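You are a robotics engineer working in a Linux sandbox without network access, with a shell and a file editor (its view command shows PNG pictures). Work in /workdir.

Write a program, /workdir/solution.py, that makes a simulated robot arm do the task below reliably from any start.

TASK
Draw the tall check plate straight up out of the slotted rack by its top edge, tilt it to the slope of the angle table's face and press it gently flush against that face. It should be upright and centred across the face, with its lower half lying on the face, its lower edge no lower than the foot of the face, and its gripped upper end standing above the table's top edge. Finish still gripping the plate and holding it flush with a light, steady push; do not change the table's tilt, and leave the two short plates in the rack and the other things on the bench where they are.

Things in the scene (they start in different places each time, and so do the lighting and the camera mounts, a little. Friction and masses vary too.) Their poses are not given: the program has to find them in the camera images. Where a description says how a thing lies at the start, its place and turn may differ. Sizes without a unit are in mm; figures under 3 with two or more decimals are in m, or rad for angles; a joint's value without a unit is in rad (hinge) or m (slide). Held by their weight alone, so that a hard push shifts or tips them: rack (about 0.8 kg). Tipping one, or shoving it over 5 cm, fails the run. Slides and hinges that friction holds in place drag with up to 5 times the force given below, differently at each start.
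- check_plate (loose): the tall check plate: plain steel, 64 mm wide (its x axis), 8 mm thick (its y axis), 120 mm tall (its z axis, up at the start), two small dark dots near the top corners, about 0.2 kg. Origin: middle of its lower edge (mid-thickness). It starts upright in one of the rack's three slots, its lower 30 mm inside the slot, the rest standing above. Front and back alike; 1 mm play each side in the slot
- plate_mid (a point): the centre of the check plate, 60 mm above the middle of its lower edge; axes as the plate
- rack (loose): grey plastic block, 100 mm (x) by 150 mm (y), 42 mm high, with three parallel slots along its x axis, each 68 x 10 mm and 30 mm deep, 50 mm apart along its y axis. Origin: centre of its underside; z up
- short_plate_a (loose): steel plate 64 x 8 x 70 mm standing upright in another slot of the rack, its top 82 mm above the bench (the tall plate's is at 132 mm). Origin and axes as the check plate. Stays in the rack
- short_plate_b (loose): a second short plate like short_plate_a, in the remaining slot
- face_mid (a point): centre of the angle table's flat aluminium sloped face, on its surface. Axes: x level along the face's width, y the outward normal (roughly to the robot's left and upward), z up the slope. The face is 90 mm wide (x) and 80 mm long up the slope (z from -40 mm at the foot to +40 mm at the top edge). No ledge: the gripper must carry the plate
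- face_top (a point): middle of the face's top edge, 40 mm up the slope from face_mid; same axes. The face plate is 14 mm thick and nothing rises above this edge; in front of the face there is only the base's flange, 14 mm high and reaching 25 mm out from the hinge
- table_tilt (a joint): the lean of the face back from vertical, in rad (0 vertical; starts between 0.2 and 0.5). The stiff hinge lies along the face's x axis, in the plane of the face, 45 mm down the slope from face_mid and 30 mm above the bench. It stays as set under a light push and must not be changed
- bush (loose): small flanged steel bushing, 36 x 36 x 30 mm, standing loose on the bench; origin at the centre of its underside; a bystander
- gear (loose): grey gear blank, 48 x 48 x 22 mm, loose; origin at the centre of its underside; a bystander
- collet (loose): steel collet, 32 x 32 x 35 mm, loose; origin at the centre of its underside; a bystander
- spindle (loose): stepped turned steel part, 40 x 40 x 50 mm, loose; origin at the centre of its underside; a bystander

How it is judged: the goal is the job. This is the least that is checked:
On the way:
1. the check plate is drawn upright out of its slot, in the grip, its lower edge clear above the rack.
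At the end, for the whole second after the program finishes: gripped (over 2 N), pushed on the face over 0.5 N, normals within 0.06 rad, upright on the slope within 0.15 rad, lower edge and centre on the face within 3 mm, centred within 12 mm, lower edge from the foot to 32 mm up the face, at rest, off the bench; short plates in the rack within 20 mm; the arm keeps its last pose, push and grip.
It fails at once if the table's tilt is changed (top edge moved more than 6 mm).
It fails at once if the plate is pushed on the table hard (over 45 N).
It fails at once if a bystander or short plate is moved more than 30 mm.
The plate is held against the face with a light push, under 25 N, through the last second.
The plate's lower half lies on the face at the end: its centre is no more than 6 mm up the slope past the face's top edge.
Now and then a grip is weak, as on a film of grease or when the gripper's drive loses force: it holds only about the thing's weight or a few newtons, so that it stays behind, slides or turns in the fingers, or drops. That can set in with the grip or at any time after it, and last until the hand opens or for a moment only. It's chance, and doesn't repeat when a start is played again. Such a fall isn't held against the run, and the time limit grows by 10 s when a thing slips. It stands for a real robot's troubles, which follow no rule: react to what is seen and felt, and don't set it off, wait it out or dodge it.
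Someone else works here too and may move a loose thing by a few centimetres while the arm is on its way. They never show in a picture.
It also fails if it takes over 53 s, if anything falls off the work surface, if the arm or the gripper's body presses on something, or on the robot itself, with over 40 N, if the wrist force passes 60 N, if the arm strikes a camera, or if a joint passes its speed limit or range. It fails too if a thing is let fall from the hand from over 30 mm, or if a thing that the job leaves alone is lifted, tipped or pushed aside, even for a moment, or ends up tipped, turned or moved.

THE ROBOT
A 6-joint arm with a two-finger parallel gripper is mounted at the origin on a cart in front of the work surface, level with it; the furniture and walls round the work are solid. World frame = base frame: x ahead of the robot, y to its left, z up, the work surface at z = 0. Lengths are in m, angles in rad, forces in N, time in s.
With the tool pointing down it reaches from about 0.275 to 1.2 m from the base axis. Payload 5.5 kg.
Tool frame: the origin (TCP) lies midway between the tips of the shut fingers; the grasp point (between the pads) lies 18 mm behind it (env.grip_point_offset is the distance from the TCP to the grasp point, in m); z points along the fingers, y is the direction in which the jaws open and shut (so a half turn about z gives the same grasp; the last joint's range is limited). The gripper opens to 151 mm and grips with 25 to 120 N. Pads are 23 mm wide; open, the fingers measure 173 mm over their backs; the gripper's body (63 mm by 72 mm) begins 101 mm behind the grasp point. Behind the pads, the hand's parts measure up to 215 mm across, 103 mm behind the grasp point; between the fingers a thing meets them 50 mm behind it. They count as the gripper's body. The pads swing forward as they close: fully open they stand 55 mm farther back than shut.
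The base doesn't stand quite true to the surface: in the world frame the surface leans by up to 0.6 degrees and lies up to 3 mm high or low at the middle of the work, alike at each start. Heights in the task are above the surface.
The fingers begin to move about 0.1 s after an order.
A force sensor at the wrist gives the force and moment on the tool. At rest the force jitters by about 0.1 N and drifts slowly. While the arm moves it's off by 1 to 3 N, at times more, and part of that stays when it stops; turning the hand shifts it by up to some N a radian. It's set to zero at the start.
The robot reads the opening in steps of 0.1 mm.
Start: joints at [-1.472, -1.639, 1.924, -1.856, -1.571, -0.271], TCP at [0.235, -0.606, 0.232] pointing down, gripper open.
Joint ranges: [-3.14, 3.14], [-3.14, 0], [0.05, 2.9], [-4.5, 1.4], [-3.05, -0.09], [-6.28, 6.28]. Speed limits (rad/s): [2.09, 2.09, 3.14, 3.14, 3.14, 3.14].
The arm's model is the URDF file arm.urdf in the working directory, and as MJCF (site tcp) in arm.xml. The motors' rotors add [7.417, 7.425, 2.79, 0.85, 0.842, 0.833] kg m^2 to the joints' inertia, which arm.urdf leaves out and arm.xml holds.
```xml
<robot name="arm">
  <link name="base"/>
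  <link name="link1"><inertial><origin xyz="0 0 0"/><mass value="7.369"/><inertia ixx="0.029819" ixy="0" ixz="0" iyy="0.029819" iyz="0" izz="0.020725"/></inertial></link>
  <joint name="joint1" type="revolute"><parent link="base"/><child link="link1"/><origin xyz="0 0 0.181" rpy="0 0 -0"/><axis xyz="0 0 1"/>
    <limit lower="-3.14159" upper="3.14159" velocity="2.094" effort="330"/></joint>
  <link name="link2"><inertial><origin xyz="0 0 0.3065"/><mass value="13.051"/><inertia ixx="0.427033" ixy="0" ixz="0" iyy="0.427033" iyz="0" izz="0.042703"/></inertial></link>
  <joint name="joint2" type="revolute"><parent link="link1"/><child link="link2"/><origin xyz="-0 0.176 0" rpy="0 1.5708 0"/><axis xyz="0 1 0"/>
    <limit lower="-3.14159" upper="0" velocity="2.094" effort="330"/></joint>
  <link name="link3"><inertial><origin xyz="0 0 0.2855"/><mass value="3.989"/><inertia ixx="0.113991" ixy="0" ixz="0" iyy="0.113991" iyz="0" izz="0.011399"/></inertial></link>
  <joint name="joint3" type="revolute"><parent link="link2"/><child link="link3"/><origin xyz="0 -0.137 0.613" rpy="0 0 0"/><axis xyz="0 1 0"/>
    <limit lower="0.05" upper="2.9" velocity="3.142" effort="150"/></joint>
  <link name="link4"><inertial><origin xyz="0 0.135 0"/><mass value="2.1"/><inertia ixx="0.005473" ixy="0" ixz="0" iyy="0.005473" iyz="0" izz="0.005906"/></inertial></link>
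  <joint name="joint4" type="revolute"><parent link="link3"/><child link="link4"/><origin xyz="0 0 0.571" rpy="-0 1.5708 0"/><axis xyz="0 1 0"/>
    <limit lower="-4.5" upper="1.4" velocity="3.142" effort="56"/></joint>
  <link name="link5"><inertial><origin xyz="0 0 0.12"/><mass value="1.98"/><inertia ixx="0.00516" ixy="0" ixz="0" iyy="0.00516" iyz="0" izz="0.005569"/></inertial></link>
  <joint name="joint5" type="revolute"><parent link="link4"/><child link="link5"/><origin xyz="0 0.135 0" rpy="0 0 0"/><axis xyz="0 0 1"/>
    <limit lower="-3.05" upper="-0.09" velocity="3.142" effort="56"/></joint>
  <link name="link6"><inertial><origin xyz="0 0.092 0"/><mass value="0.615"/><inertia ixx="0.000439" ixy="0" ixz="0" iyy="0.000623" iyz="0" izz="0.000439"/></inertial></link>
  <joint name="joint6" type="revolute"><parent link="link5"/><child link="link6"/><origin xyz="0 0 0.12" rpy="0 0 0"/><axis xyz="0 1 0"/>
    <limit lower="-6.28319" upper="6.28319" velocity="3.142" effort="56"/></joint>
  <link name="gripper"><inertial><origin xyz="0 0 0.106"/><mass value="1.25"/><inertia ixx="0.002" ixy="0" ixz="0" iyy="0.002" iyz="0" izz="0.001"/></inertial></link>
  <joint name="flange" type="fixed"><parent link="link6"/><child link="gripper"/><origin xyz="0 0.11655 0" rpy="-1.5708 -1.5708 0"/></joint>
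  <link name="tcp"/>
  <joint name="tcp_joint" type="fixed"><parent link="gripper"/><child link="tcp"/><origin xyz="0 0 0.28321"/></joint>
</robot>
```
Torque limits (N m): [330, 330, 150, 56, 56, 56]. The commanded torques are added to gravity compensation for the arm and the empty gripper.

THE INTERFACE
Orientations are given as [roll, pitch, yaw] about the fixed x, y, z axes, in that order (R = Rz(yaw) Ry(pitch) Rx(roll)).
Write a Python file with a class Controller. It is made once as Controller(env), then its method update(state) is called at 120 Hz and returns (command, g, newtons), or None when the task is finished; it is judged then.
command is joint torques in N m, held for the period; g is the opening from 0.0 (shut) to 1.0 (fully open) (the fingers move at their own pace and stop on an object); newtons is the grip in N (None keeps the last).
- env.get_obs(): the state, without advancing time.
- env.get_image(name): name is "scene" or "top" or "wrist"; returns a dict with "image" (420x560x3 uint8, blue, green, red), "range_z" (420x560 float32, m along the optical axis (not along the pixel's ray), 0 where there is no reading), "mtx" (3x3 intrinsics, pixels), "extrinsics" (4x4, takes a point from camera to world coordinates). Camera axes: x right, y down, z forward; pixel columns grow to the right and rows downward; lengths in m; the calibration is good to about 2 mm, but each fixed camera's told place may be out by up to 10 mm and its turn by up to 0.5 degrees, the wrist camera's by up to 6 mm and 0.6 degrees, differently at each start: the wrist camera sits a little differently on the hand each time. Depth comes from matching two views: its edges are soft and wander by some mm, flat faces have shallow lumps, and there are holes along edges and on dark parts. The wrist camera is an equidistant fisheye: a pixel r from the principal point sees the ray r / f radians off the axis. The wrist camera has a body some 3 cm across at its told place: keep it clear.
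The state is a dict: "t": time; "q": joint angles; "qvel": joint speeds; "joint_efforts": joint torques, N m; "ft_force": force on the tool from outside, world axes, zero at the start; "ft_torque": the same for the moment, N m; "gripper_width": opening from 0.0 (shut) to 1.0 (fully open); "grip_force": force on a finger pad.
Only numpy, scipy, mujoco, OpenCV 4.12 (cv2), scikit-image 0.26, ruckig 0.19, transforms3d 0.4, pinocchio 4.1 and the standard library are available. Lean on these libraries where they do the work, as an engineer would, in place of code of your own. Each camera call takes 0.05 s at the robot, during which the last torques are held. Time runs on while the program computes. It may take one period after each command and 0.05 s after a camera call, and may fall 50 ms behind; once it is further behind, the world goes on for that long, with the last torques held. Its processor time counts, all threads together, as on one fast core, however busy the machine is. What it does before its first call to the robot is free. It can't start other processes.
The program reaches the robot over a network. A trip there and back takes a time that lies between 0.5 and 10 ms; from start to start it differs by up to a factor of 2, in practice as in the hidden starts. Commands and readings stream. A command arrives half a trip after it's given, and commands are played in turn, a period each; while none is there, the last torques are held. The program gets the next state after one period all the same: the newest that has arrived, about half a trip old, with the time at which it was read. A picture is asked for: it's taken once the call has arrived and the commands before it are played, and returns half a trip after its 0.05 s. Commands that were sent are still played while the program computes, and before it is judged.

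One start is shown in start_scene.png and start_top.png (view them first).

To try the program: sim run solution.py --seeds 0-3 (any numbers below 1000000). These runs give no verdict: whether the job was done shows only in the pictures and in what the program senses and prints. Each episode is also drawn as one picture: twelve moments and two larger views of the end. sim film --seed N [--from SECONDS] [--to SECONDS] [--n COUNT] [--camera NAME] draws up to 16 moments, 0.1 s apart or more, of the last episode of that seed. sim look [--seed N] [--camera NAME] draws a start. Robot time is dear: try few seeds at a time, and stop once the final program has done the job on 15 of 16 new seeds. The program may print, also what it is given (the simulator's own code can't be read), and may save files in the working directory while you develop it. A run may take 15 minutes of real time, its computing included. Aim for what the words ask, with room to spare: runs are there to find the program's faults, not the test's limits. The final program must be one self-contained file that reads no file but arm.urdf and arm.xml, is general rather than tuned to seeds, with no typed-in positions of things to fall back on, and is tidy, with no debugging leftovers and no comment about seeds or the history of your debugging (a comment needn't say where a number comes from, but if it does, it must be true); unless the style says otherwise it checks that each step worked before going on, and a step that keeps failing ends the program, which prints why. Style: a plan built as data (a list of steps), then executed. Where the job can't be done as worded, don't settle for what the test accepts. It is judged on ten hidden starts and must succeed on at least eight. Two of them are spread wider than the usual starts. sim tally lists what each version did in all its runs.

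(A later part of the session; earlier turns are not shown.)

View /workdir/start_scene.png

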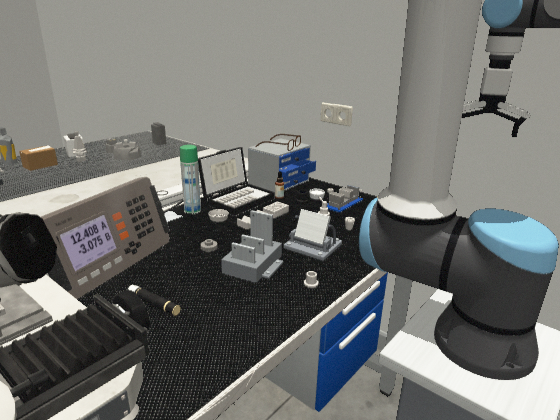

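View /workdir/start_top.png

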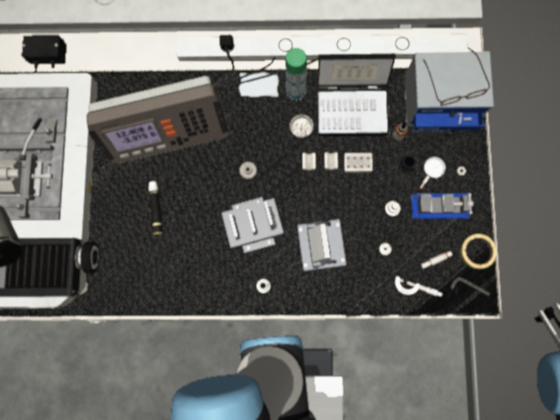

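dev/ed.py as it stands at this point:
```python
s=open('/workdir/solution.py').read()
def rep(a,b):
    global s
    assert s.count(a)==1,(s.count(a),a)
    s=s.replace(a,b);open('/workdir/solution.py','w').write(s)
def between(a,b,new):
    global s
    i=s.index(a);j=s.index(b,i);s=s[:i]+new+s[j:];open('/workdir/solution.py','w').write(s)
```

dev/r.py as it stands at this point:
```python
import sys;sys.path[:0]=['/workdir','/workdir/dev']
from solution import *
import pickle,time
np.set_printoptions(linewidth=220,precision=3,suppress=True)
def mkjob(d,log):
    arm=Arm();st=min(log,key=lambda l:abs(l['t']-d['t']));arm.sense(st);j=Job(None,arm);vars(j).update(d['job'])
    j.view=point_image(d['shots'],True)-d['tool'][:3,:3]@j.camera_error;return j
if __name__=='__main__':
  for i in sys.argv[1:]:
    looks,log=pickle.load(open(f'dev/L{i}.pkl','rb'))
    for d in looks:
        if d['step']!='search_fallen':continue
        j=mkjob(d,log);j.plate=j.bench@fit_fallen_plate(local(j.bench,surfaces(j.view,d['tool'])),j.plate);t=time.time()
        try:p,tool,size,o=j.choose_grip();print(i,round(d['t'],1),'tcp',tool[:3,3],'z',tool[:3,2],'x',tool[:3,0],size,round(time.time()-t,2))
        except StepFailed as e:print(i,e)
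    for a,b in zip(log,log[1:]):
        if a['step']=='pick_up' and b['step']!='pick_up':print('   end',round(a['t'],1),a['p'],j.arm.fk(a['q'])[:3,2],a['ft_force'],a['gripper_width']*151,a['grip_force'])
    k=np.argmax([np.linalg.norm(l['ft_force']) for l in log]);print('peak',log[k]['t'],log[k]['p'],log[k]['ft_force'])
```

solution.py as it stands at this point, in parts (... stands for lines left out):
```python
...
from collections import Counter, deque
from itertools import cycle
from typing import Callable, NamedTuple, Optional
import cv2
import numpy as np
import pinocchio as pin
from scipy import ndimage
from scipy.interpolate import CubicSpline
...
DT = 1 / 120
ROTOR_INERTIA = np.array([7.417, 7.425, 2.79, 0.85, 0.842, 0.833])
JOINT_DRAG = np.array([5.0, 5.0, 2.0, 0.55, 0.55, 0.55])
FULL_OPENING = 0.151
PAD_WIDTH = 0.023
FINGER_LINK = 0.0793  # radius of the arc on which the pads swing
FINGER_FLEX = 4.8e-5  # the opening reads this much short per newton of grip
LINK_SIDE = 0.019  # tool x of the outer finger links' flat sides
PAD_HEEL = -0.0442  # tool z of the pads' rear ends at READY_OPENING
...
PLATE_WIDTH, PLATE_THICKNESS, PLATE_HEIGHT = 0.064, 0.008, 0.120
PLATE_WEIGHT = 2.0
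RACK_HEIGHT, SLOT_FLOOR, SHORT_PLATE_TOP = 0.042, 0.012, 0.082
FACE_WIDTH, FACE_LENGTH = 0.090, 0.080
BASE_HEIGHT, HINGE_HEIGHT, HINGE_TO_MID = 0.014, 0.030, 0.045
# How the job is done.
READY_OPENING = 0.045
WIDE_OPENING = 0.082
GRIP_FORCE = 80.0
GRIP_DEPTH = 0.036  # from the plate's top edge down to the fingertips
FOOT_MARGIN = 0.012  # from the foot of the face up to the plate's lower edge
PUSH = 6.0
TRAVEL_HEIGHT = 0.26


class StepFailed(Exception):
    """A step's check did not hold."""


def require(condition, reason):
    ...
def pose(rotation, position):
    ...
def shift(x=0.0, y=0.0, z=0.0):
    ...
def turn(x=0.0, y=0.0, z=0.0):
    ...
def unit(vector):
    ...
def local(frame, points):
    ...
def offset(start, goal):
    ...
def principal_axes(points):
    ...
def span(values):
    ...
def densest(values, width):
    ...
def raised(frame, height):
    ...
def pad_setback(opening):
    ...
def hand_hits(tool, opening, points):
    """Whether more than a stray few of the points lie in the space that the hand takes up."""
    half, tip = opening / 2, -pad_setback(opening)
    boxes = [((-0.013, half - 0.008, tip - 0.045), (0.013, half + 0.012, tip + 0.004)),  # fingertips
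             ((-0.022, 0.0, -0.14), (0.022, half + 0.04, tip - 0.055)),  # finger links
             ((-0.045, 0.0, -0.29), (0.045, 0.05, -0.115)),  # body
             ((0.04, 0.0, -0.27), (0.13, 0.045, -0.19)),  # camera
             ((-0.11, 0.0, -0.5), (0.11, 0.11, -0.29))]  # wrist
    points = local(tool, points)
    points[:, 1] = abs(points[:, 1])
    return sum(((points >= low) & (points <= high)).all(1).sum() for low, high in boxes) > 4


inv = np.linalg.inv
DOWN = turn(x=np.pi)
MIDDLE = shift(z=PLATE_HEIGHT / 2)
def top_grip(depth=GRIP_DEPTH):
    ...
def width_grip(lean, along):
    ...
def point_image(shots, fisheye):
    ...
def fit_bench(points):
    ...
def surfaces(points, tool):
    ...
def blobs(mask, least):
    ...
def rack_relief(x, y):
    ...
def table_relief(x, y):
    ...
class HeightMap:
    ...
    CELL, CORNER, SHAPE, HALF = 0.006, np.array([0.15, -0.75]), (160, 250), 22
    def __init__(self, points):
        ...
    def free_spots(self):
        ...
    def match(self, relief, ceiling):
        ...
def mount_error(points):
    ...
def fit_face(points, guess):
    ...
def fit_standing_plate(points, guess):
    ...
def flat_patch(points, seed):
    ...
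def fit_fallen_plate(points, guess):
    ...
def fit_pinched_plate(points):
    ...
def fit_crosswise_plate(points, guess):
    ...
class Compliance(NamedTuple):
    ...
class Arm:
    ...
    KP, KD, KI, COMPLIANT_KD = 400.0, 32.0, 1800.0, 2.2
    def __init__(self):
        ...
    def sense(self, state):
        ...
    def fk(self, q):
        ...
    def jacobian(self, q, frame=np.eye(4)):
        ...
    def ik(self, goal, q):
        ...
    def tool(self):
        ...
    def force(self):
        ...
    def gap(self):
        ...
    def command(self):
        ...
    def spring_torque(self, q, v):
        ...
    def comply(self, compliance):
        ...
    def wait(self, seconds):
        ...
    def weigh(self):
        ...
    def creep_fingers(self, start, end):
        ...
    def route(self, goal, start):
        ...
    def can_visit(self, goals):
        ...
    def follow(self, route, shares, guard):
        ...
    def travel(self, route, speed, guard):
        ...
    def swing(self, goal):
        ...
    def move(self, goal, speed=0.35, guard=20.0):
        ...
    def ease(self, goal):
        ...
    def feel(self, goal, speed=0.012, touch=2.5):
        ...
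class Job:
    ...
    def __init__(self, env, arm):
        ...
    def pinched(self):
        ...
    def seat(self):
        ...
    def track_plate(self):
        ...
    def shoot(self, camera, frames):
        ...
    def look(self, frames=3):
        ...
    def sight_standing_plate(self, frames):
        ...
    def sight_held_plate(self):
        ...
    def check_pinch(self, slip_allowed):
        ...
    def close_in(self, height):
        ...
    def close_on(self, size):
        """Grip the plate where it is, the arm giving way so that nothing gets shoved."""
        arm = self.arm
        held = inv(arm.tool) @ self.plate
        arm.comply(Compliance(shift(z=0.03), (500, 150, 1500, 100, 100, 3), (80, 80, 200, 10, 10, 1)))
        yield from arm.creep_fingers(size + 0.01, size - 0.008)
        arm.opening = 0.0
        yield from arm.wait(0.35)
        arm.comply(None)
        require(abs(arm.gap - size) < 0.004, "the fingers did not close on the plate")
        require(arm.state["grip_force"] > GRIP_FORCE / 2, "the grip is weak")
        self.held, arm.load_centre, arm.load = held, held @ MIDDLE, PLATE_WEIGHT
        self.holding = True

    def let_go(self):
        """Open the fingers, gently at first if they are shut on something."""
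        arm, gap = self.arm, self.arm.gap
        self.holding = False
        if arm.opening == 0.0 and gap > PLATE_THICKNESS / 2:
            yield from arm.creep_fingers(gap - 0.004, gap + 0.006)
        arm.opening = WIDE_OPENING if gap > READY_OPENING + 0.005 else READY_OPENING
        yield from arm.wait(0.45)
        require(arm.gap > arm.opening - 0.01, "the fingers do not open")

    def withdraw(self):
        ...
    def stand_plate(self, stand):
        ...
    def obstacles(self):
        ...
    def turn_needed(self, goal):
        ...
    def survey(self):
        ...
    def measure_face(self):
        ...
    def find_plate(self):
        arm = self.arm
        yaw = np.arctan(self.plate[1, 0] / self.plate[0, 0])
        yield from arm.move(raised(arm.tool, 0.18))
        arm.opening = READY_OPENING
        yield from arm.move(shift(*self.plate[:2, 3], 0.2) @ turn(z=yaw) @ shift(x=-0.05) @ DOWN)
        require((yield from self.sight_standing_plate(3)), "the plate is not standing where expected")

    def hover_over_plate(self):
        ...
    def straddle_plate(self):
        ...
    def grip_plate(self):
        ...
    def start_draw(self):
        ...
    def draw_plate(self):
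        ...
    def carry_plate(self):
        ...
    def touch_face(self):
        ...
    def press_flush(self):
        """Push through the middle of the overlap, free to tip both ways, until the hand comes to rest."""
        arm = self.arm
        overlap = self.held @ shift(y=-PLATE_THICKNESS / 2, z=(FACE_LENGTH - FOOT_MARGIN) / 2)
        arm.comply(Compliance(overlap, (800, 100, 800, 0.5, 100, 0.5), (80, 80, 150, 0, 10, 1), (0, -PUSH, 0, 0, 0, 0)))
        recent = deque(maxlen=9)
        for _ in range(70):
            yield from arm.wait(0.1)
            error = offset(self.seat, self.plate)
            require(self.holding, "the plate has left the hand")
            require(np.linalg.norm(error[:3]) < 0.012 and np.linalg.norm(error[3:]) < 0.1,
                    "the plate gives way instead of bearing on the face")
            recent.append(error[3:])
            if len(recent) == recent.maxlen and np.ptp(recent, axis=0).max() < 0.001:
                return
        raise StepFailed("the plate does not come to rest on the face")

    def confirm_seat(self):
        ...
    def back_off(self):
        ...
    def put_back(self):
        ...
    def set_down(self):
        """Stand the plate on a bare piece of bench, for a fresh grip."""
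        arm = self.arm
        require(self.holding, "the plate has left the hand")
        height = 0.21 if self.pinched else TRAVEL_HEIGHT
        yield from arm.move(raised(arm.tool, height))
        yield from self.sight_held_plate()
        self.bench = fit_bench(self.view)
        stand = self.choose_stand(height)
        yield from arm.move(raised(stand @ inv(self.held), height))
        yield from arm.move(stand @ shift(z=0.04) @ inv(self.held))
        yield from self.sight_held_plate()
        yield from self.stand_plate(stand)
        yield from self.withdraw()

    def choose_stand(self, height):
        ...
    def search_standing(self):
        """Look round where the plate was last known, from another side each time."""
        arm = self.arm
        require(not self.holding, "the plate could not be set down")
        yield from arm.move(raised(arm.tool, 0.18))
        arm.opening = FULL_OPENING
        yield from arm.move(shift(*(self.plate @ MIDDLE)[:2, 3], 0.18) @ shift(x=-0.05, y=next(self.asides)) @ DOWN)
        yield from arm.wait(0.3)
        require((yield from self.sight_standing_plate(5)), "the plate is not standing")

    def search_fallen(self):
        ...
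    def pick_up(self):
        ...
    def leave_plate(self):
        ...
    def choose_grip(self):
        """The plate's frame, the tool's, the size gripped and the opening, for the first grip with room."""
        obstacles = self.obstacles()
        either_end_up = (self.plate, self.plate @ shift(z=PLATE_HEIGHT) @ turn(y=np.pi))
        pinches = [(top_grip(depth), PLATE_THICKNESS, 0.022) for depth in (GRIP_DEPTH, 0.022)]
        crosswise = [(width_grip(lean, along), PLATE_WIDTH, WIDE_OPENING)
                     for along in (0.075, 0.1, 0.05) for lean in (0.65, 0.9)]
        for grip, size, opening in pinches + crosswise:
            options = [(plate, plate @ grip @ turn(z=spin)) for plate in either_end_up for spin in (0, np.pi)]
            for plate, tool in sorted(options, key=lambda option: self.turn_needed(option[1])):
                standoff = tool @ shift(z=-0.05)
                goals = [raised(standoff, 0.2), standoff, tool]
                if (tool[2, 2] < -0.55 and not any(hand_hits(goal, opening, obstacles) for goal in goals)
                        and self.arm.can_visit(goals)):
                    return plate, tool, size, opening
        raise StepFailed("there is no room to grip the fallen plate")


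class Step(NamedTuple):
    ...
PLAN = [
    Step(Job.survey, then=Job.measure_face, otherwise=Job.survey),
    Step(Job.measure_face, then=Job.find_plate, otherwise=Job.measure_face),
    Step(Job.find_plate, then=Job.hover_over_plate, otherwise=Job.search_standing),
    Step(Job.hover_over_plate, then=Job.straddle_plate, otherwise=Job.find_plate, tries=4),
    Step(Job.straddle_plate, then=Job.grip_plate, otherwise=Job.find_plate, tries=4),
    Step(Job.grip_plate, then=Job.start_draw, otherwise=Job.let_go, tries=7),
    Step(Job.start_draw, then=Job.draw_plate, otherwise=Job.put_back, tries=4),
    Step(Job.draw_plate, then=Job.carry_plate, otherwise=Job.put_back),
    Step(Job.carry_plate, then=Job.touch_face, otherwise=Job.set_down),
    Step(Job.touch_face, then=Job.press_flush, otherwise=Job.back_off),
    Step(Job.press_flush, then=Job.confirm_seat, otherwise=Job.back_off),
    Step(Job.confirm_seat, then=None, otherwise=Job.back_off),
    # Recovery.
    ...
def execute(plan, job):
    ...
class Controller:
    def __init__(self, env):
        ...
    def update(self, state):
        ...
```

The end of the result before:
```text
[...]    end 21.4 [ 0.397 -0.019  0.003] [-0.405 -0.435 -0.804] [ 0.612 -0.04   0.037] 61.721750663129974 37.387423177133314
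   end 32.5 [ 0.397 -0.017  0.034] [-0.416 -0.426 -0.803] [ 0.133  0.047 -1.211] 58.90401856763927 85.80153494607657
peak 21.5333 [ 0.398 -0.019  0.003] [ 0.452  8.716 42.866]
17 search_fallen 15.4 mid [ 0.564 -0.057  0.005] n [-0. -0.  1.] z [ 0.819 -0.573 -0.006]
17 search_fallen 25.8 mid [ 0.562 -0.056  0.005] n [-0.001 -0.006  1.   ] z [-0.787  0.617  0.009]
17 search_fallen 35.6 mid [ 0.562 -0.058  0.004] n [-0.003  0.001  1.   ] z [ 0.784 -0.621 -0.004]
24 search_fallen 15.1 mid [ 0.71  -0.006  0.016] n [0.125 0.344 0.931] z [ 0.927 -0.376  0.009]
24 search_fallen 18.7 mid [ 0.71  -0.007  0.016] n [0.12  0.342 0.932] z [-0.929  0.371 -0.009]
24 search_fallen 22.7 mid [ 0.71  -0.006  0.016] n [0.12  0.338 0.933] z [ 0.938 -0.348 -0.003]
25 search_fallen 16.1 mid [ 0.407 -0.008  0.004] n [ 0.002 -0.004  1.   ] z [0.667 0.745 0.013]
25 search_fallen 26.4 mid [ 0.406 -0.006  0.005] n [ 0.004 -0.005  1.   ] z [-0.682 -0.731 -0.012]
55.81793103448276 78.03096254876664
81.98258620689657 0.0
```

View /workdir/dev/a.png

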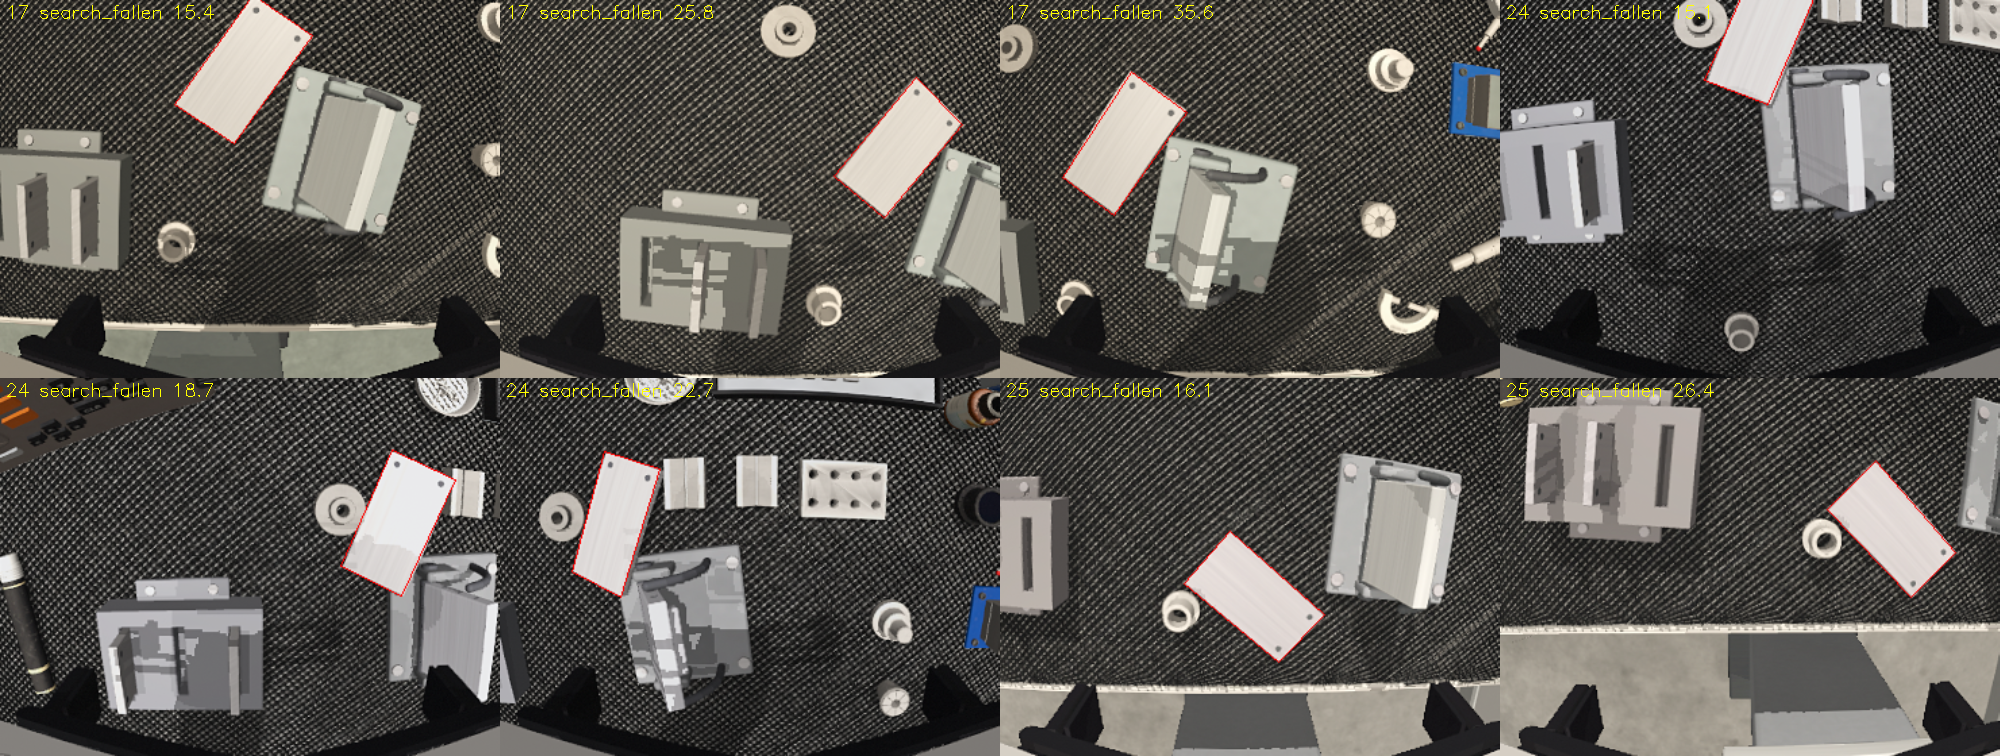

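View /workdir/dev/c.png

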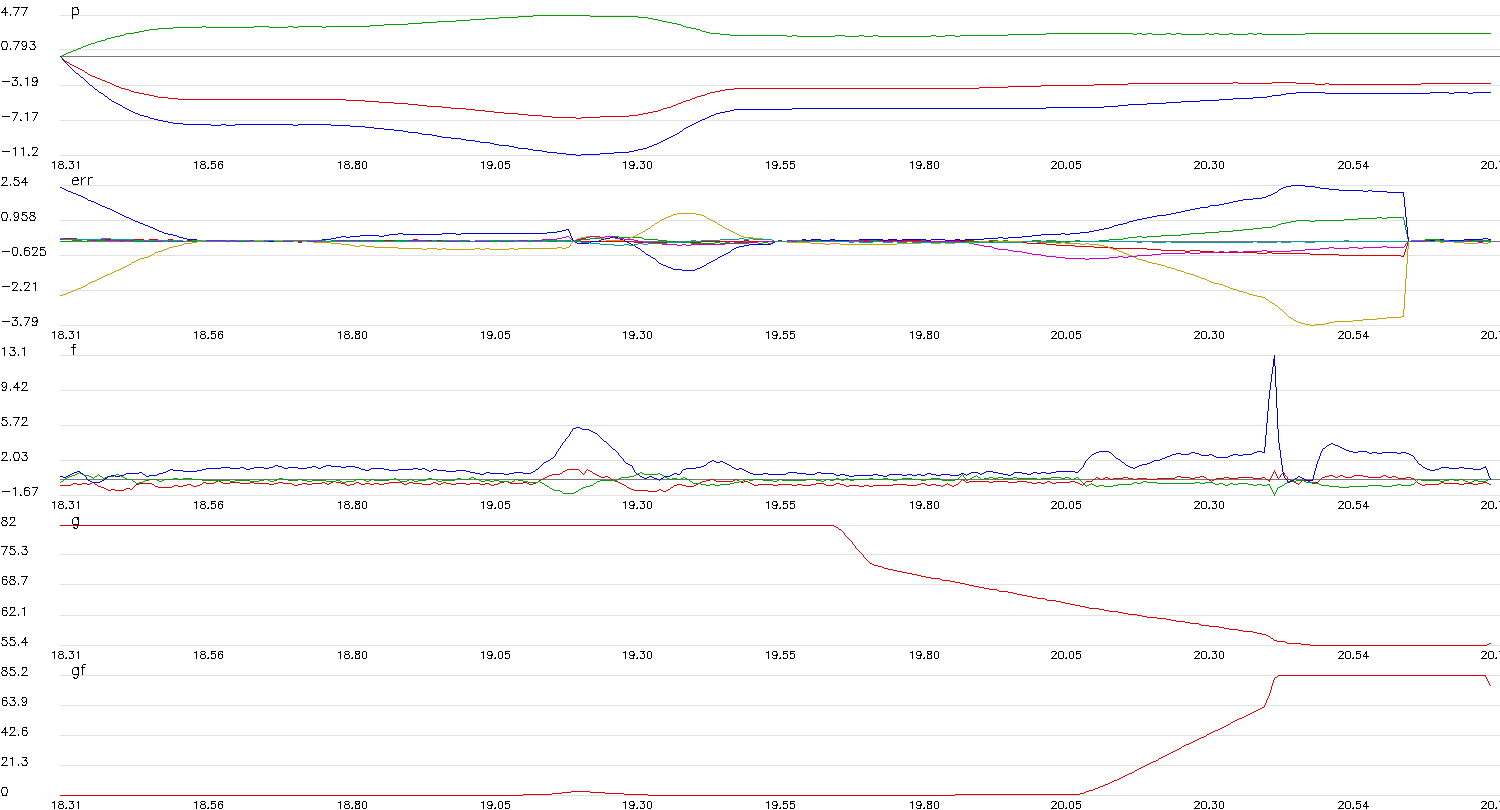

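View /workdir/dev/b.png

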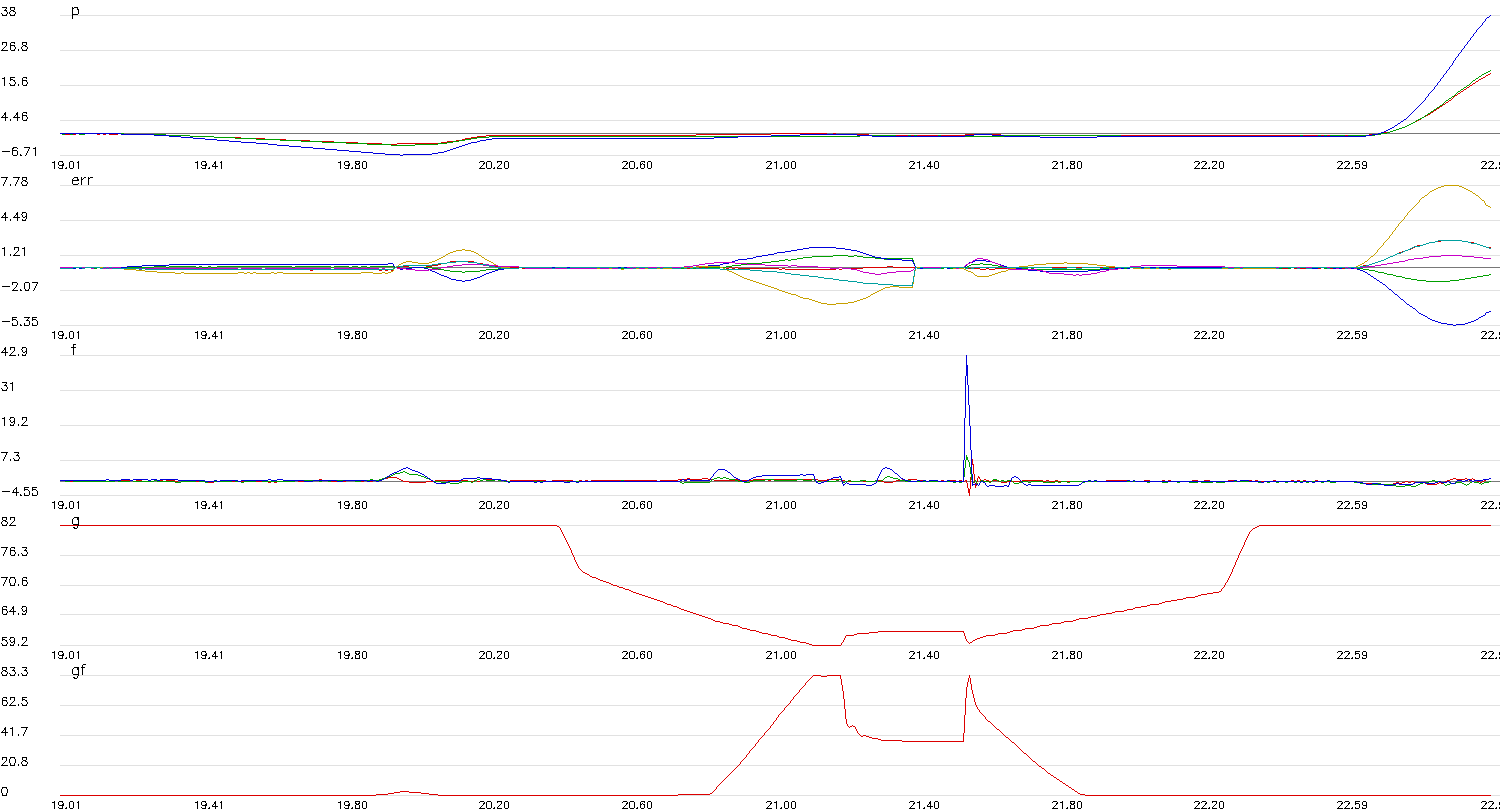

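```bash
cd /workdir; PYTHONPATH=dev python - <<'E'
from ed import *
rep("(0.013, half + 0.012, tip + 0.004)","(0.015, half + 0.014, tip + 0.012)")
rep("((-0.013, half - 0.008","((-0.015, half - 0.008")
rep("for along in (0.075, 0.1, 0.05) for","for along in (0.075, 0.1, 0.05, 0.03) for")
rep('''        arm.opening = 0.0
        yield from arm.wait(0.35)
        arm.comply(None)
        require(abs(arm.gap - size) < 0.004, "the fingers did not close on the plate")
''','''        yield from arm.wait(0.12)
        require(abs(arm.gap - size) < 0.005, "the fingers did not close on the plate")
        arm.opening = 0.0
        yield from arm.wait(0.3)
        arm.comply(None)
''')
rep("arm.creep_fingers(gap - 0.004, gap + 0.006)",'arm.creep_fingers(arm.state["gripper_width"] * FULL_OPENING, gap + 0.006)')
rep('''        arm.comply(Compliance(overlap, (800, 100, 800, 0.5, 100, 0.5), (80, 80, 150, 0, 10, 1), (0, -PUSH, 0, 0, 0, 0)))
''','''        arm.comply(Compliance(overlap, stiffness=(800, 100, 800, 0.5, 100, 0.5), damping=(80, 80, 150, 0, 10, 1),
                              wrench=(0, -PUSH, 0, 0, 0, 0)))
''')
rep('''        arm.comply(Compliance(shift(z=0.03), (500, 150, 1500, 100, 100, 3), (80, 80, 200, 10, 10, 1)))
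''','''        arm.comply(Compliance(shift(z=0.03), stiffness=(500, 150, 1500, 100, 100, 3),
                              damping=(80, 80, 200, 10, 10, 1)))
''')
rep("TRAVEL_HEIGHT = 0.26\n","CLEAR_HEIGHT = 0.18  # the empty hand passes over the work at this height\n")
rep("else TRAVEL_HEIGHT","else 0.26")
import ed
ed.s=ed.s.replace("raised(arm.tool, 0.18)","raised(arm.tool, CLEAR_HEIGHT)")
rep('''        yield from arm.move(shift(*(self.plate @ MIDDLE)[:2, 3], 0.18) @ shift(x=-0.05, y=next(self.asides)) @ DOWN)
''','''        x, y = (self.plate @ MIDDLE)[:2, 3]
        yield from arm.move(shift(x - 0.05, y + next(self.asides), CLEAR_HEIGHT) @ DOWN)
''')
E
python dev/r.py 17 21 22 23 25 | grep -v "end\|peak"; sed -n '/^class Arm/,$p' solution.py; awk 'length>120' solution.py
```

```text
17 there is no room to grip the fallen plate
17 there is no room to grip the fallen plate
17 there is no room to grip the fallen plate
21 17.9 tcp [0.717 0.334 0.004] z [ 0.093  0.602 -0.794] x [0.13  0.783 0.608] 0.064 0.02
22 19.1 tcp [ 0.443 -0.014  0.066] z [-0.103 -0.434 -0.894] x [ 0.18   0.877 -0.446] 0.064 0.02
22 26.1 tcp [ 0.444 -0.014  0.066] z [-0.097 -0.431 -0.897] x [ 0.196  0.875 -0.442] 0.064 0.02
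23 20.2 tcp [ 0.567 -0.03   0.002] z [ 0.162  0.58  -0.796] x [0.234 0.764 0.605] 0.064 0.01
25 16.1 tcp [ 0.398 -0.018  0.004] z [-0.406 -0.436 -0.804] x [ 0.529  0.605 -0.595] 0.064 0.06
25 26.4 tcp [ 0.396 -0.016  0.003] z [-0.416 -0.426 -0.803] x [ 0.541  0.595 -0.596] 0.064 0.05
class Arm:
    """Servo and motions. A motion is a generator that yields once per control period."""
    KP, KD, KI, COMPLIANT_KD = 400.0, 32.0, 1800.0, 2.2

    def __init__(self):
        self.model = pin.buildModelFromUrdf("arm.urdf")
        self.model.armature = ROTOR_INERTIA
        self.model.gravity.setZero()
        self.data = self.model.createData()
        self.tcp = self.model.getFrameId("tcp")
        self.state = self.q_ref = self.compliance = None
        self.v_ref, self.a_ref, self.trim = np.zeros((3, 6))
        self.opening, self.grip_force = READY_OPENING, GRIP_FORCE
        self.load, self.load_centre = 0.0, np.eye(4)
        self.coasting = False
        self.torques, self.forces = deque(maxlen=30), deque(maxlen=5)

    def sense(self, state):
        self.state = state
        self.forces.append(state["ft_force"])
        if self.q_ref is None:
            self.q_ref = state["q"].copy()

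    def fk(self, q):
        pin.framesForwardKinematics(self.model, self.data, q)
        return self.data.oMf[self.tcp].homogeneous

    def jacobian(self, q, frame=np.eye(4)):
        """Jacobian, in world axes, at the origin of a frame fixed to the tool."""
        jacobian = pin.computeFrameJacobian(self.model, self.data, q, self.tcp, pin.LOCAL_WORLD_ALIGNED)
        jacobian[:3] -= pin.skew(self.fk(q)[:3, :3] @ frame[:3, 3]) @ jacobian[3:]
        return jacobian

    def ik(self, goal, q):
        for _ in range(60):
            error = offset(self.fk(q), goal)
            if abs(error).max() < 1e-8:
                break
            step = np.linalg.solve(self.jacobian(q), error)
            q = q + step * min(1.0, 0.3 / abs(step).max())
        room = np.minimum(q - self.model.lowerPositionLimit, self.model.upperPositionLimit - q)
        require(abs(error).max() < 1e-5 and room.min() > 0.08, "a pose is out of reach")
        return q

    @property
    def tool(self):
        return self.fk(self.state["q"])

    @property
    def force(self):
        return np.mean(self.forces, axis=0)

    @property
    def gap(self):
        return self.state["gripper_width"] * FULL_OPENING + FINGER_FLEX * self.state["grip_force"]

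    def command(self):
        q, v = self.state["q"], self.state["qvel"]
        torque = JOINT_DRAG * self.v_ref + self.load * self.jacobian(q, self.load_centre)[2]
        if self.compliance:
            torque += self.spring_torque(q, v)
            correction = self.COMPLIANT_KD * (self.v_ref - v)
        elif self.coasting:
            correction = self.trim
        else:
            # The state lags the newest reference by about two periods.
            error = self.q_ref - 2 * DT * self.v_ref + DT ** 2 * self.a_ref - q
            self.trim = self.trim + self.KI * DT * error
            correction = self.KP * error + self.KD * (self.v_ref - 1.5 * DT * self.a_ref - v) + self.trim
        torque += pin.rnea(self.model, self.data, q, self.v_ref, self.a_ref + correction)
        self.torques.append(torque)
        return torque, self.opening / FULL_OPENING, self.grip_force

    def spring_torque(self, q, v):
        spring = self.compliance
        anchor = self.fk(self.q_ref) @ spring.frame
        to_anchor = np.kron(np.eye(2), anchor[:3, :3].T)
        jacobian = to_anchor @ self.jacobian(q, spring.frame)
        stretch = to_anchor @ offset(self.fk(q) @ spring.frame, anchor)
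        return jacobian.T @ (stretch * spring.stiffness + (jacobian @ (self.v_ref - v)) * spring.damping
                             + spring.wrench)

    def comply(self, compliance):
        """Turn compliant, or stiff again if given None, about the present pose."""
        self.compliance, self.q_ref, self.trim = compliance, self.state["q"].copy(), np.zeros(6)

    def wait(self, seconds):
        self.v_ref, self.a_ref = np.zeros((2, 6))
        for _ in range(round(seconds / DT)):
            yield

    def weigh(self):
        """The weight in the hand, from the torques that hold the arm still."""
        yield from self.wait(0.35)
        return np.linalg.solve(self.jacobian(self.q_ref).T, np.mean(self.torques, axis=0))[2]

    def creep_fingers(self, start, end):
        for opening in np.linspace(start, end, 90):
            self.opening = opening
            yield

    def route(self, goal, start):
        """Joint angles along the tool's straight line from joint angles start to a goal."""
        origin, route = self.fk(start), [start]
        way = offset(origin, goal)
        for share in np.linspace(0.1, 1, 10):
            via = pose(pin.exp3(share * way[3:]) @ origin[:3, :3], origin[:3, 3] + share * way[:3])
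            route.append(self.ik(via, route[-1]))
        require(abs(np.diff(route, axis=0)).max() < 0.6, "the way leads too close to a singularity")
        return np.array(route)

    def can_visit(self, goals):
        """Whether straight moves reach the goals in turn with the hand kept away from the arm itself."""
        q = self.q_ref
        for goal in goals:
            try:
                route = self.route(goal, q)
            except StepFailed:
                return False
            for q in route[1:]:
                wrist = (self.fk(q) @ shift(z=-0.4))[:3, 3]
                if np.hypot(*wrist[:2]) < 0.33 or q[2] > 2.6 or abs(np.sin(q[4])) < 0.3:
                    return False
        return True

    def follow(self, route, shares, guard):
        """Track a route, one share of it per period. True if a force change over guard stopped it."""
        tare, stopped = self.force, False
        for q in CubicSpline(np.linspace(0, 1, len(route)), route)(shares):
            stopped = np.linalg.norm(self.force - tare) > guard
            if stopped:
                self.q_ref = self.state["q"].copy()
                break
            v = (q - self.q_ref) / DT
            self.q_ref, self.v_ref, self.a_ref = q, v, (v - self.v_ref) / DT
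            yield
        yield from self.wait(0.05)
        return stopped

    def travel(self, route, speed, guard):
        """Follow a route with minimum jerk, within limits on tool and joint speed and acceleration."""
        length = np.linalg.norm(offset(self.fk(route[0]), self.fk(route[-1]))[:3])
        flat_out = abs(np.diff(route, axis=0) / self.model.velocityLimit).max() * (len(route) - 1)
        if flat_out < 1e-4:
            return
        seconds = max(0.25, 1.875 * length / speed, np.sqrt(5.8 * length / (3 * speed)),
                      1.875 * flat_out / 0.7, np.sqrt(5.8 * flat_out / 1.8))
        u = np.linspace(0, 1, round(seconds / DT))
        stopped = yield from self.follow(route, u ** 3 * (10 - 15 * u + 6 * u ** 2), guard)
        require(not stopped, "something is in the way")

    def swing(self, goal):
        """Move along a straight line in joint space."""
        yield from self.travel([self.q_ref, self.ik(goal, self.q_ref)], speed=0.8, guard=25.0)

    def move(self, goal, speed=0.35, guard=20.0):
        """Move the tool along a straight line that should be free."""
        yield from self.travel(self.route(goal, self.q_ref), speed, guard)

    def ease(self, goal):
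        """Move slowly and warily, close to things."""
        yield from self.move(goal, speed=0.14, guard=8.0)

    def feel(self, goal, speed=0.012, touch=2.5):
        """Creep towards a goal until something is touched. True if it was."""
        length = np.linalg.norm(offset(self.fk(self.q_ref), goal)[:3])
        t = np.arange(0, length / speed + 0.1, DT)
        shares = np.minimum((t - 0.1 * np.tanh(t / 0.1)) * speed / length, 1.0)
        yield from self.wait(0.1)
        return (yield from self.follow(self.route(goal, self.q_ref), shares, touch))


# ----------------------------------------------------------------- the job

class Job:
    """The steps, and what they have found out. A step raises StepFailed if its check fails."""

    def __init__(self, env, arm):
        self.env, self.arm = env, arm
        self.camera_error = np.zeros(3)
        self.bench = self.table = self.face = self.furniture = None
        self.plate = None  # where the plate last stood or was felt in the hand
        self.stand = None  # where the plate stood when it was last pinched
        self.held = None  # the plate in the tool frame
        self.holding = False
        self.view = None  # the latest wrist point image
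        self.asides = cycle((0.02, 0.13, -0.13))

    @property
    def pinched(self):
        return abs(self.held[1, 1]) > 0.5

    @property
    def seat(self):
        """The plate's frame when the job is done."""
        return self.face @ shift(y=PLATE_THICKNESS / 2, z=FOOT_MARGIN - FACE_LENGTH / 2)

    def track_plate(self):
        self.holding = self.holding and self.arm.gap > PLATE_THICKNESS / 2
        if self.holding:
            self.plate = self.arm.tool @ self.held
        else:
            self.arm.load = 0.0

    # Skills that the steps share.

    def shoot(self, camera, frames):
        """Take pictures. Torques stay frozen during each, so the feedback is left out of them."""
        arm, shots = self.arm, []
        yield from arm.wait(0.08)
        for _ in range(frames):
            yield from arm.wait(0.025)
            arm.coasting = True
            yield
            shots.append(self.env.get_image(camera))
            arm.coasting = False
        return point_image(shots, fisheye=camera == "wrist")

    def look(self, frames=3):
        points = yield from self.shoot("wrist", frames)
        self.view = points - self.arm.tool[:3, :3] @ self.camera_error
        return self.view

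    def sight_standing_plate(self, frames):
        """Update the plate's frame; True if it was seen standing upright."""
        points = yield from self.look(frames)
        self.bench = fit_bench(points)
        plate = fit_standing_plate(local(self.bench, points), pose(self.arm.tool[:3, :3], self.plate[:3, 3]))
        if plate is not None:
            self.plate = self.bench @ plate
        return plate is not None

    def sight_held_plate(self):
        """Update the plate's frame in the hand; return how far its middle has slipped."""
        require(self.holding, "the plate has left the hand")
        points = local(self.arm.tool, (yield from self.look()))
        before = self.held @ MIDDLE
        self.held = fit_pinched_plate(points) if self.pinched else fit_crosswise_plate(points, self.held)
        self.arm.load_centre = self.held @ MIDDLE
        self.track_plate()
        return np.linalg.norm(offset(before, self.held @ MIDDLE)[:3])

    def check_pinch(self, slip_allowed):
        slip = yield from self.sight_held_plate()
        error = offset(inv(top_grip()), self.held)
        require(self.arm.state["grip_force"] > GRIP_FORCE / 2, "the grip has lost its force")
        require(slip < slip_allowed and error[2] < 0.012 and abs(error[4]) < 0.2, "the plate slipped in the fingers")

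    def close_in(self, height):
        """Go to a height over the grip, a little aside so as to see the plate edge on, and look again."""
        expected = self.plate
        yield from self.arm.ease(expected @ shift(z=height) @ top_grip() @ shift(y=0.008))
        seen = yield from self.sight_standing_plate(5)
        require(seen and np.linalg.norm(offset(expected, self.plate)[:3]) < 0.008, "the plate has moved")

    def close_on(self, size):
        """Grip the plate where it is, the arm giving way so that nothing gets shoved."""
        arm = self.arm
        held = inv(arm.tool) @ self.plate
        arm.comply(Compliance(shift(z=0.03), stiffness=(500, 150, 1500, 100, 100, 3),
                              damping=(80, 80, 200, 10, 10, 1)))
        yield from arm.creep_fingers(size + 0.01, size - 0.008)
        yield from arm.wait(0.12)
        require(abs(arm.gap - size) < 0.005, "the fingers did not close on the plate")
        arm.opening = 0.0
        yield from arm.wait(0.3)
        arm.comply(None)
        require(arm.state["grip_force"] > GRIP_FORCE / 2, "the grip is weak")
        self.held, arm.load_centre, arm.load = held, held @ MIDDLE, PLATE_WEIGHT
        self.holding = True

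    def let_go(self):
        """Open the fingers, gently at first if they are shut on something."""
        arm, gap = self.arm, self.arm.gap
        self.holding = False
        if arm.opening == 0.0 and gap > PLATE_THICKNESS / 2:
            yield from arm.creep_fingers(arm.state["gripper_width"] * FULL_OPENING, gap + 0.006)
        arm.opening = WIDE_OPENING if gap > READY_OPENING + 0.005 else READY_OPENING
        yield from arm.wait(0.45)
        require(arm.gap > arm.opening - 0.01, "the fingers do not open")

    def withdraw(self):
        yield from self.arm.move(self.arm.tool @ shift(z=-0.06))

    def stand_plate(self, stand):
        """Lower the plate onto its lower edge and let go."""
        arm = self.arm
        try:
            if self.plate[2, 3] > stand[2, 3] + 0.005:
                yield from arm.ease(raised(stand, self.plate[2, 3]) @ inv(self.held))
                yield from arm.ease(stand @ shift(z=0.005) @ inv(self.held))
            yield from arm.feel(stand @ shift(z=-0.006) @ inv(self.held))
        except StepFailed:  # A plate that slides on lands early.
            yield from self.sight_held_plate()
        require(self.holding, "the plate has left the hand")
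        require(self.plate[2, 3] < stand[2, 3] + 0.006, "the plate does not go all the way down")
        yield from self.let_go()

    def obstacles(self):
        """Points on whatever stands on the bench, other than the plate."""
        points = surfaces(self.view, self.arm.tool)
        points = points[local(self.bench, points)[..., 2] > 0.004]
        half_size = np.array([PLATE_WIDTH, PLATE_THICKNESS, PLATE_HEIGHT]) / 2
        other = (abs(local(self.plate @ MIDDLE, points)) > half_size + 0.006).any(1)
        return np.r_[points[other], self.furniture]

    def turn_needed(self, goal):
        return np.linalg.norm(offset(self.arm.tool, goal)[3:])

    # The steps of the job.

    def survey(self):
        points = yield from self.shoot("top", 3)
        points = points[np.isfinite(points[..., 2])]
        self.bench = fit_bench(points)
        self.furniture = points[(points[:, 2] > 0.16) & (points[:, 0] > 0.25)][::5]
        heights = HeightMap(local(self.bench, points))
        self.plate, rack_misfit = heights.match(rack_relief, 0.07)
        self.table, table_misfit = heights.match(table_relief, 0.16)
        require(rack_misfit < 0.016 and table_misfit < 0.02, "the rack or the angle table is not in view")

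    def measure_face(self):
        arm = self.arm
        yield from arm.swing(self.table @ shift(x=-0.06, z=0.07) @ turn(x=-0.65) @ shift(z=0.15) @ DOWN)
        points = yield from self.look(7)
        error = mount_error(local(arm.tool, points))
        self.camera_error += error
        points = points - arm.tool[:3, :3] @ error
        bench = fit_bench(points)
        self.face = bench @ fit_face(local(bench, points), self.table)

    def find_plate(self):
        arm = self.arm
        yaw = np.arctan(self.plate[1, 0] / self.plate[0, 0])
        yield from arm.move(raised(arm.tool, CLEAR_HEIGHT))
        arm.opening = READY_OPENING
        yield from arm.move(shift(*self.plate[:2, 3], 0.2) @ turn(z=yaw) @ shift(x=-0.05) @ DOWN)
        require((yield from self.sight_standing_plate(3)), "the plate is not standing where expected")

    def hover_over_plate(self):
        yield from self.close_in(height=GRIP_DEPTH + 0.02)

    def straddle_plate(self):
        yield from self.close_in(height=0.0)
        yield from self.arm.ease(self.plate @ top_grip())

    def grip_plate(self):
        yield from self.close_on(PLATE_THICKNESS)
        self.held = inv(top_grip())
        self.stand = self.arm.tool @ self.held

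    def start_draw(self):
        """See that the plate comes along, while a slip would still leave it in its slot."""
        yield from self.arm.ease(self.arm.tool @ shift(z=-0.015))
        yield from self.check_pinch(slip_allowed=0.004)

    def draw_plate(self):
        arm = self.arm
        yield from arm.ease(arm.tool @ shift(z=self.plate[2, 3] - SHORT_PLATE_TOP - 0.03))
        arm.load = yield from arm.weigh()
        require(0.4 < arm.load / PLATE_WEIGHT < 2.0, "the weight in the hand is not the plate's")
        yield from self.check_pinch(slip_allowed=0.003)

    def carry_plate(self):
        yield from self.arm.move(raised(self.seat @ shift(y=0.03), SHORT_PLATE_TOP + 0.025) @ inv(self.held))
        yield from self.check_pinch(slip_allowed=0.012)

    def touch_face(self):
        yield from self.arm.ease(self.seat @ shift(y=0.009) @ inv(self.held))
        require(self.holding, "the plate has left the hand")
        touched = yield from self.arm.feel(self.seat @ shift(y=-0.009) @ inv(self.held))
        require(touched and self.holding, "the plate did not meet the face")

    def press_flush(self):
        """Push through the middle of the overlap, free to tip both ways, until the hand comes to rest."""
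        arm = self.arm
        overlap = self.held @ shift(y=-PLATE_THICKNESS / 2, z=(FACE_LENGTH - FOOT_MARGIN) / 2)
        arm.comply(Compliance(overlap, stiffness=(800, 100, 800, 0.5, 100, 0.5), damping=(80, 80, 150, 0, 10, 1),
                              wrench=(0, -PUSH, 0, 0, 0, 0)))
        recent = deque(maxlen=9)
        for _ in range(70):
            yield from arm.wait(0.1)
            error = offset(self.seat, self.plate)
            require(self.holding, "the plate has left the hand")
            require(np.linalg.norm(error[:3]) < 0.012 and np.linalg.norm(error[3:]) < 0.1,
                    "the plate gives way instead of bearing on the face")
            recent.append(error[3:])
            if len(recent) == recent.maxlen and np.ptp(recent, axis=0).max() < 0.001:
                return
        raise StepFailed("the plate does not come to rest on the face")

    def confirm_seat(self):
        yield from self.check_pinch(slip_allowed=0.005)
        across, _, up, _, roll, _ = offset(np.eye(4), inv(self.seat) @ self.arm.tool @ self.held)
        require(max(abs(across), abs(up)) < 0.006 and abs(roll) < 0.06, "the plate is not square on the face")
        yield from self.arm.wait(0.3)
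        require(self.holding and self.arm.state["grip_force"] > GRIP_FORCE / 2, "the grip has lost its force")

    # The steps that recover from a weak grip or a miss.

    def back_off(self):
        arm = self.arm
        yield from arm.ease(shift(*(0.012 * self.face[:3, 1])) @ arm.tool)
        yield from self.check_pinch(slip_allowed=0.012)

    def put_back(self):
        """Return the plate to where it has just been lifted from, for a fresh grip."""
        yield from self.sight_held_plate()
        yield from self.stand_plate(self.stand)

    def set_down(self):
        """Stand the plate on a bare piece of bench, for a fresh grip."""
        arm = self.arm
        require(self.holding, "the plate has left the hand")
        height = 0.21 if self.pinched else 0.26
        yield from arm.move(raised(arm.tool, height))
        yield from self.sight_held_plate()
        self.bench = fit_bench(self.view)
        stand = self.choose_stand(height)
        yield from arm.move(raised(stand @ inv(self.held), height))
        yield from arm.move(stand @ shift(z=0.04) @ inv(self.held))
        yield from self.sight_held_plate()
        yield from self.stand_plate(stand)
        yield from self.withdraw()

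    def choose_stand(self, height):
        arm, obstacles = self.arm, self.obstacles()
        ground = surfaces(self.view, arm.tool)
        spots, room = HeightMap(local(self.bench, ground[np.isfinite(ground[..., 2])])).free_spots()
        detour = np.linalg.norm(spots - self.plate[:2, 3], axis=1) - 4 * np.minimum(room, 0.08)
        opening = READY_OPENING if self.pinched else WIDE_OPENING
        for spot in spots[np.argsort(detour)][:400:40]:
            stands = [self.bench @ shift(*spot) @ turn(z=yaw + flip) for yaw in (0, -0.5, 0.5) for flip in (0, np.pi)]
            for stand in sorted(stands, key=lambda stand: self.turn_needed(stand @ inv(self.held))):
                tool = stand @ inv(self.held)
                if not hand_hits(tool, opening, obstacles) and arm.can_visit([raised(tool, height), tool]):
                    return stand
        raise StepFailed("there is no free place to stand the plate")

    def search_standing(self):
        """Look round where the plate was last known, from another side each time."""
        arm = self.arm
        require(not self.holding, "the plate could not be set down")
        yield from arm.move(raised(arm.tool, CLEAR_HEIGHT))
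        arm.opening = FULL_OPENING
        x, y = (self.plate @ MIDDLE)[:2, 3]
        yield from arm.move(shift(x - 0.05, y + next(self.asides), CLEAR_HEIGHT) @ DOWN)
        yield from arm.wait(0.3)
        require((yield from self.sight_standing_plate(5)), "the plate is not standing")

    def search_fallen(self):
        require(not self.holding, "the plate could not be set down")
        points = surfaces((yield from self.look(5)), self.arm.tool)
        self.plate = self.bench @ fit_fallen_plate(local(self.bench, points), self.plate)

    def pick_up(self):
        """Take the fallen plate by a raised end, or else across its width."""
        arm = self.arm
        self.plate, tool, size, arm.opening = self.choose_grip()
        yield from arm.move(raised(tool @ shift(z=-0.05), 0.2))
        yield from arm.move(tool @ shift(z=-0.05))
        yield from arm.ease(tool)
        if size == PLATE_WIDTH:
            swing = pad_setback(WIDE_OPENING) - pad_setback(PLATE_WIDTH - 0.004)
            touched = yield from arm.feel(tool @ shift(z=swing + 0.005))
            yield from arm.move(arm.tool @ shift(z=-swing - (0.001 if touched else 0.0)))
        yield from self.close_on(size)
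        yield from arm.ease(shift(z=0.03) @ arm.tool)
        require(self.holding, "the plate has left the hand")

    def leave_plate(self):
        yield from self.let_go()
        yield from self.withdraw()

    def choose_grip(self):
        """The plate's frame, the tool's, the size gripped and the opening, for the first grip with room."""
        obstacles = self.obstacles()
        either_end_up = (self.plate, self.plate @ shift(z=PLATE_HEIGHT) @ turn(y=np.pi))
        pinches = [(top_grip(depth), PLATE_THICKNESS, 0.022) for depth in (GRIP_DEPTH, 0.022)]
        crosswise = [(width_grip(lean, along), PLATE_WIDTH, WIDE_OPENING)
                     for along in (0.075, 0.1, 0.05, 0.03) for lean in (0.65, 0.9)]
        for grip, size, opening in pinches + crosswise:
            options = [(plate, plate @ grip @ turn(z=spin)) for plate in either_end_up for spin in (0, np.pi)]
            for plate, tool in sorted(options, key=lambda option: self.turn_needed(option[1])):
                standoff = tool @ shift(z=-0.05)
                goals = [raised(standoff, 0.2), standoff, tool]
                if (tool[2, 2] < -0.55 and not any(hand_hits(goal, opening, obstacles) for goal in goals)
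                        and self.arm.can_visit(goals)):
                    return plate, tool, size, opening
        raise StepFailed("there is no room to grip the fallen plate")


class Step(NamedTuple):
    action: Callable
    then: Optional[Callable]
    otherwise: Callable
    tries: int = 3


PLAN = [
    Step(Job.survey, then=Job.measure_face, otherwise=Job.survey),
    Step(Job.measure_face, then=Job.find_plate, otherwise=Job.measure_face),
    Step(Job.find_plate, then=Job.hover_over_plate, otherwise=Job.search_standing),
    Step(Job.hover_over_plate, then=Job.straddle_plate, otherwise=Job.find_plate, tries=4),
    Step(Job.straddle_plate, then=Job.grip_plate, otherwise=Job.find_plate, tries=4),
    Step(Job.grip_plate, then=Job.start_draw, otherwise=Job.let_go, tries=7),
    Step(Job.start_draw, then=Job.draw_plate, otherwise=Job.put_back, tries=4),
    Step(Job.draw_plate, then=Job.carry_plate, otherwise=Job.put_back),
    Step(Job.carry_plate, then=Job.touch_face, otherwise=Job.set_down),
    Step(Job.touch_face, then=Job.press_flush, otherwise=Job.back_off),
    Step(Job.press_flush, then=Job.confirm_seat, otherwise=Job.back_off),
    Step(Job.confirm_seat, then=None, otherwise=Job.back_off),
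    # Recovery.
    Step(Job.let_go, then=Job.straddle_plate, otherwise=Job.let_go),
    Step(Job.back_off, then=Job.touch_face, otherwise=Job.set_down),
    Step(Job.put_back, then=Job.straddle_plate, otherwise=Job.set_down),
    Step(Job.set_down, then=Job.find_plate, otherwise=Job.search_standing),
    Step(Job.search_standing, then=Job.find_plate, otherwise=Job.search_fallen, tries=6),
    Step(Job.search_fallen, then=Job.pick_up, otherwise=Job.search_standing),
    Step(Job.pick_up, then=Job.set_down, otherwise=Job.leave_plate),
    Step(Job.leave_plate, then=Job.search_standing, otherwise=Job.leave_plate),
]


def execute(plan, job):
    """Run a plan from its first step, until it ends or a step has used up its tries."""
    steps, failures = {step.action: step for step in plan}, Counter()
    step = plan[0]
    while step:
        name = step.action.__name__
        try:
            yield from step.action(job)
            step = steps.get(step.then)
        except StepFailed as reason:
            failures[name] += 1
            if failures[name] >= step.tries:
                print(f"Giving up: {name} failed {step.tries} times; {reason}.")
                return
            print(f"{name} failed at {job.arm.state['t']:.1f} s: {reason}.")
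            job.arm.comply(None)
            step = steps[step.otherwise]
    print("Done: the plate is held flush on the face.")


class Controller:
    def __init__(self, env):
        self.arm = Arm()
        self.job = Job(env, self.arm)
        self.run = execute(PLAN, self.job)

    def update(self, state):
        self.arm.sense(state)
        self.job.track_plate()
        try:
            next(self.run)
        except StopIteration:
            return None
        return self.arm.command()
```

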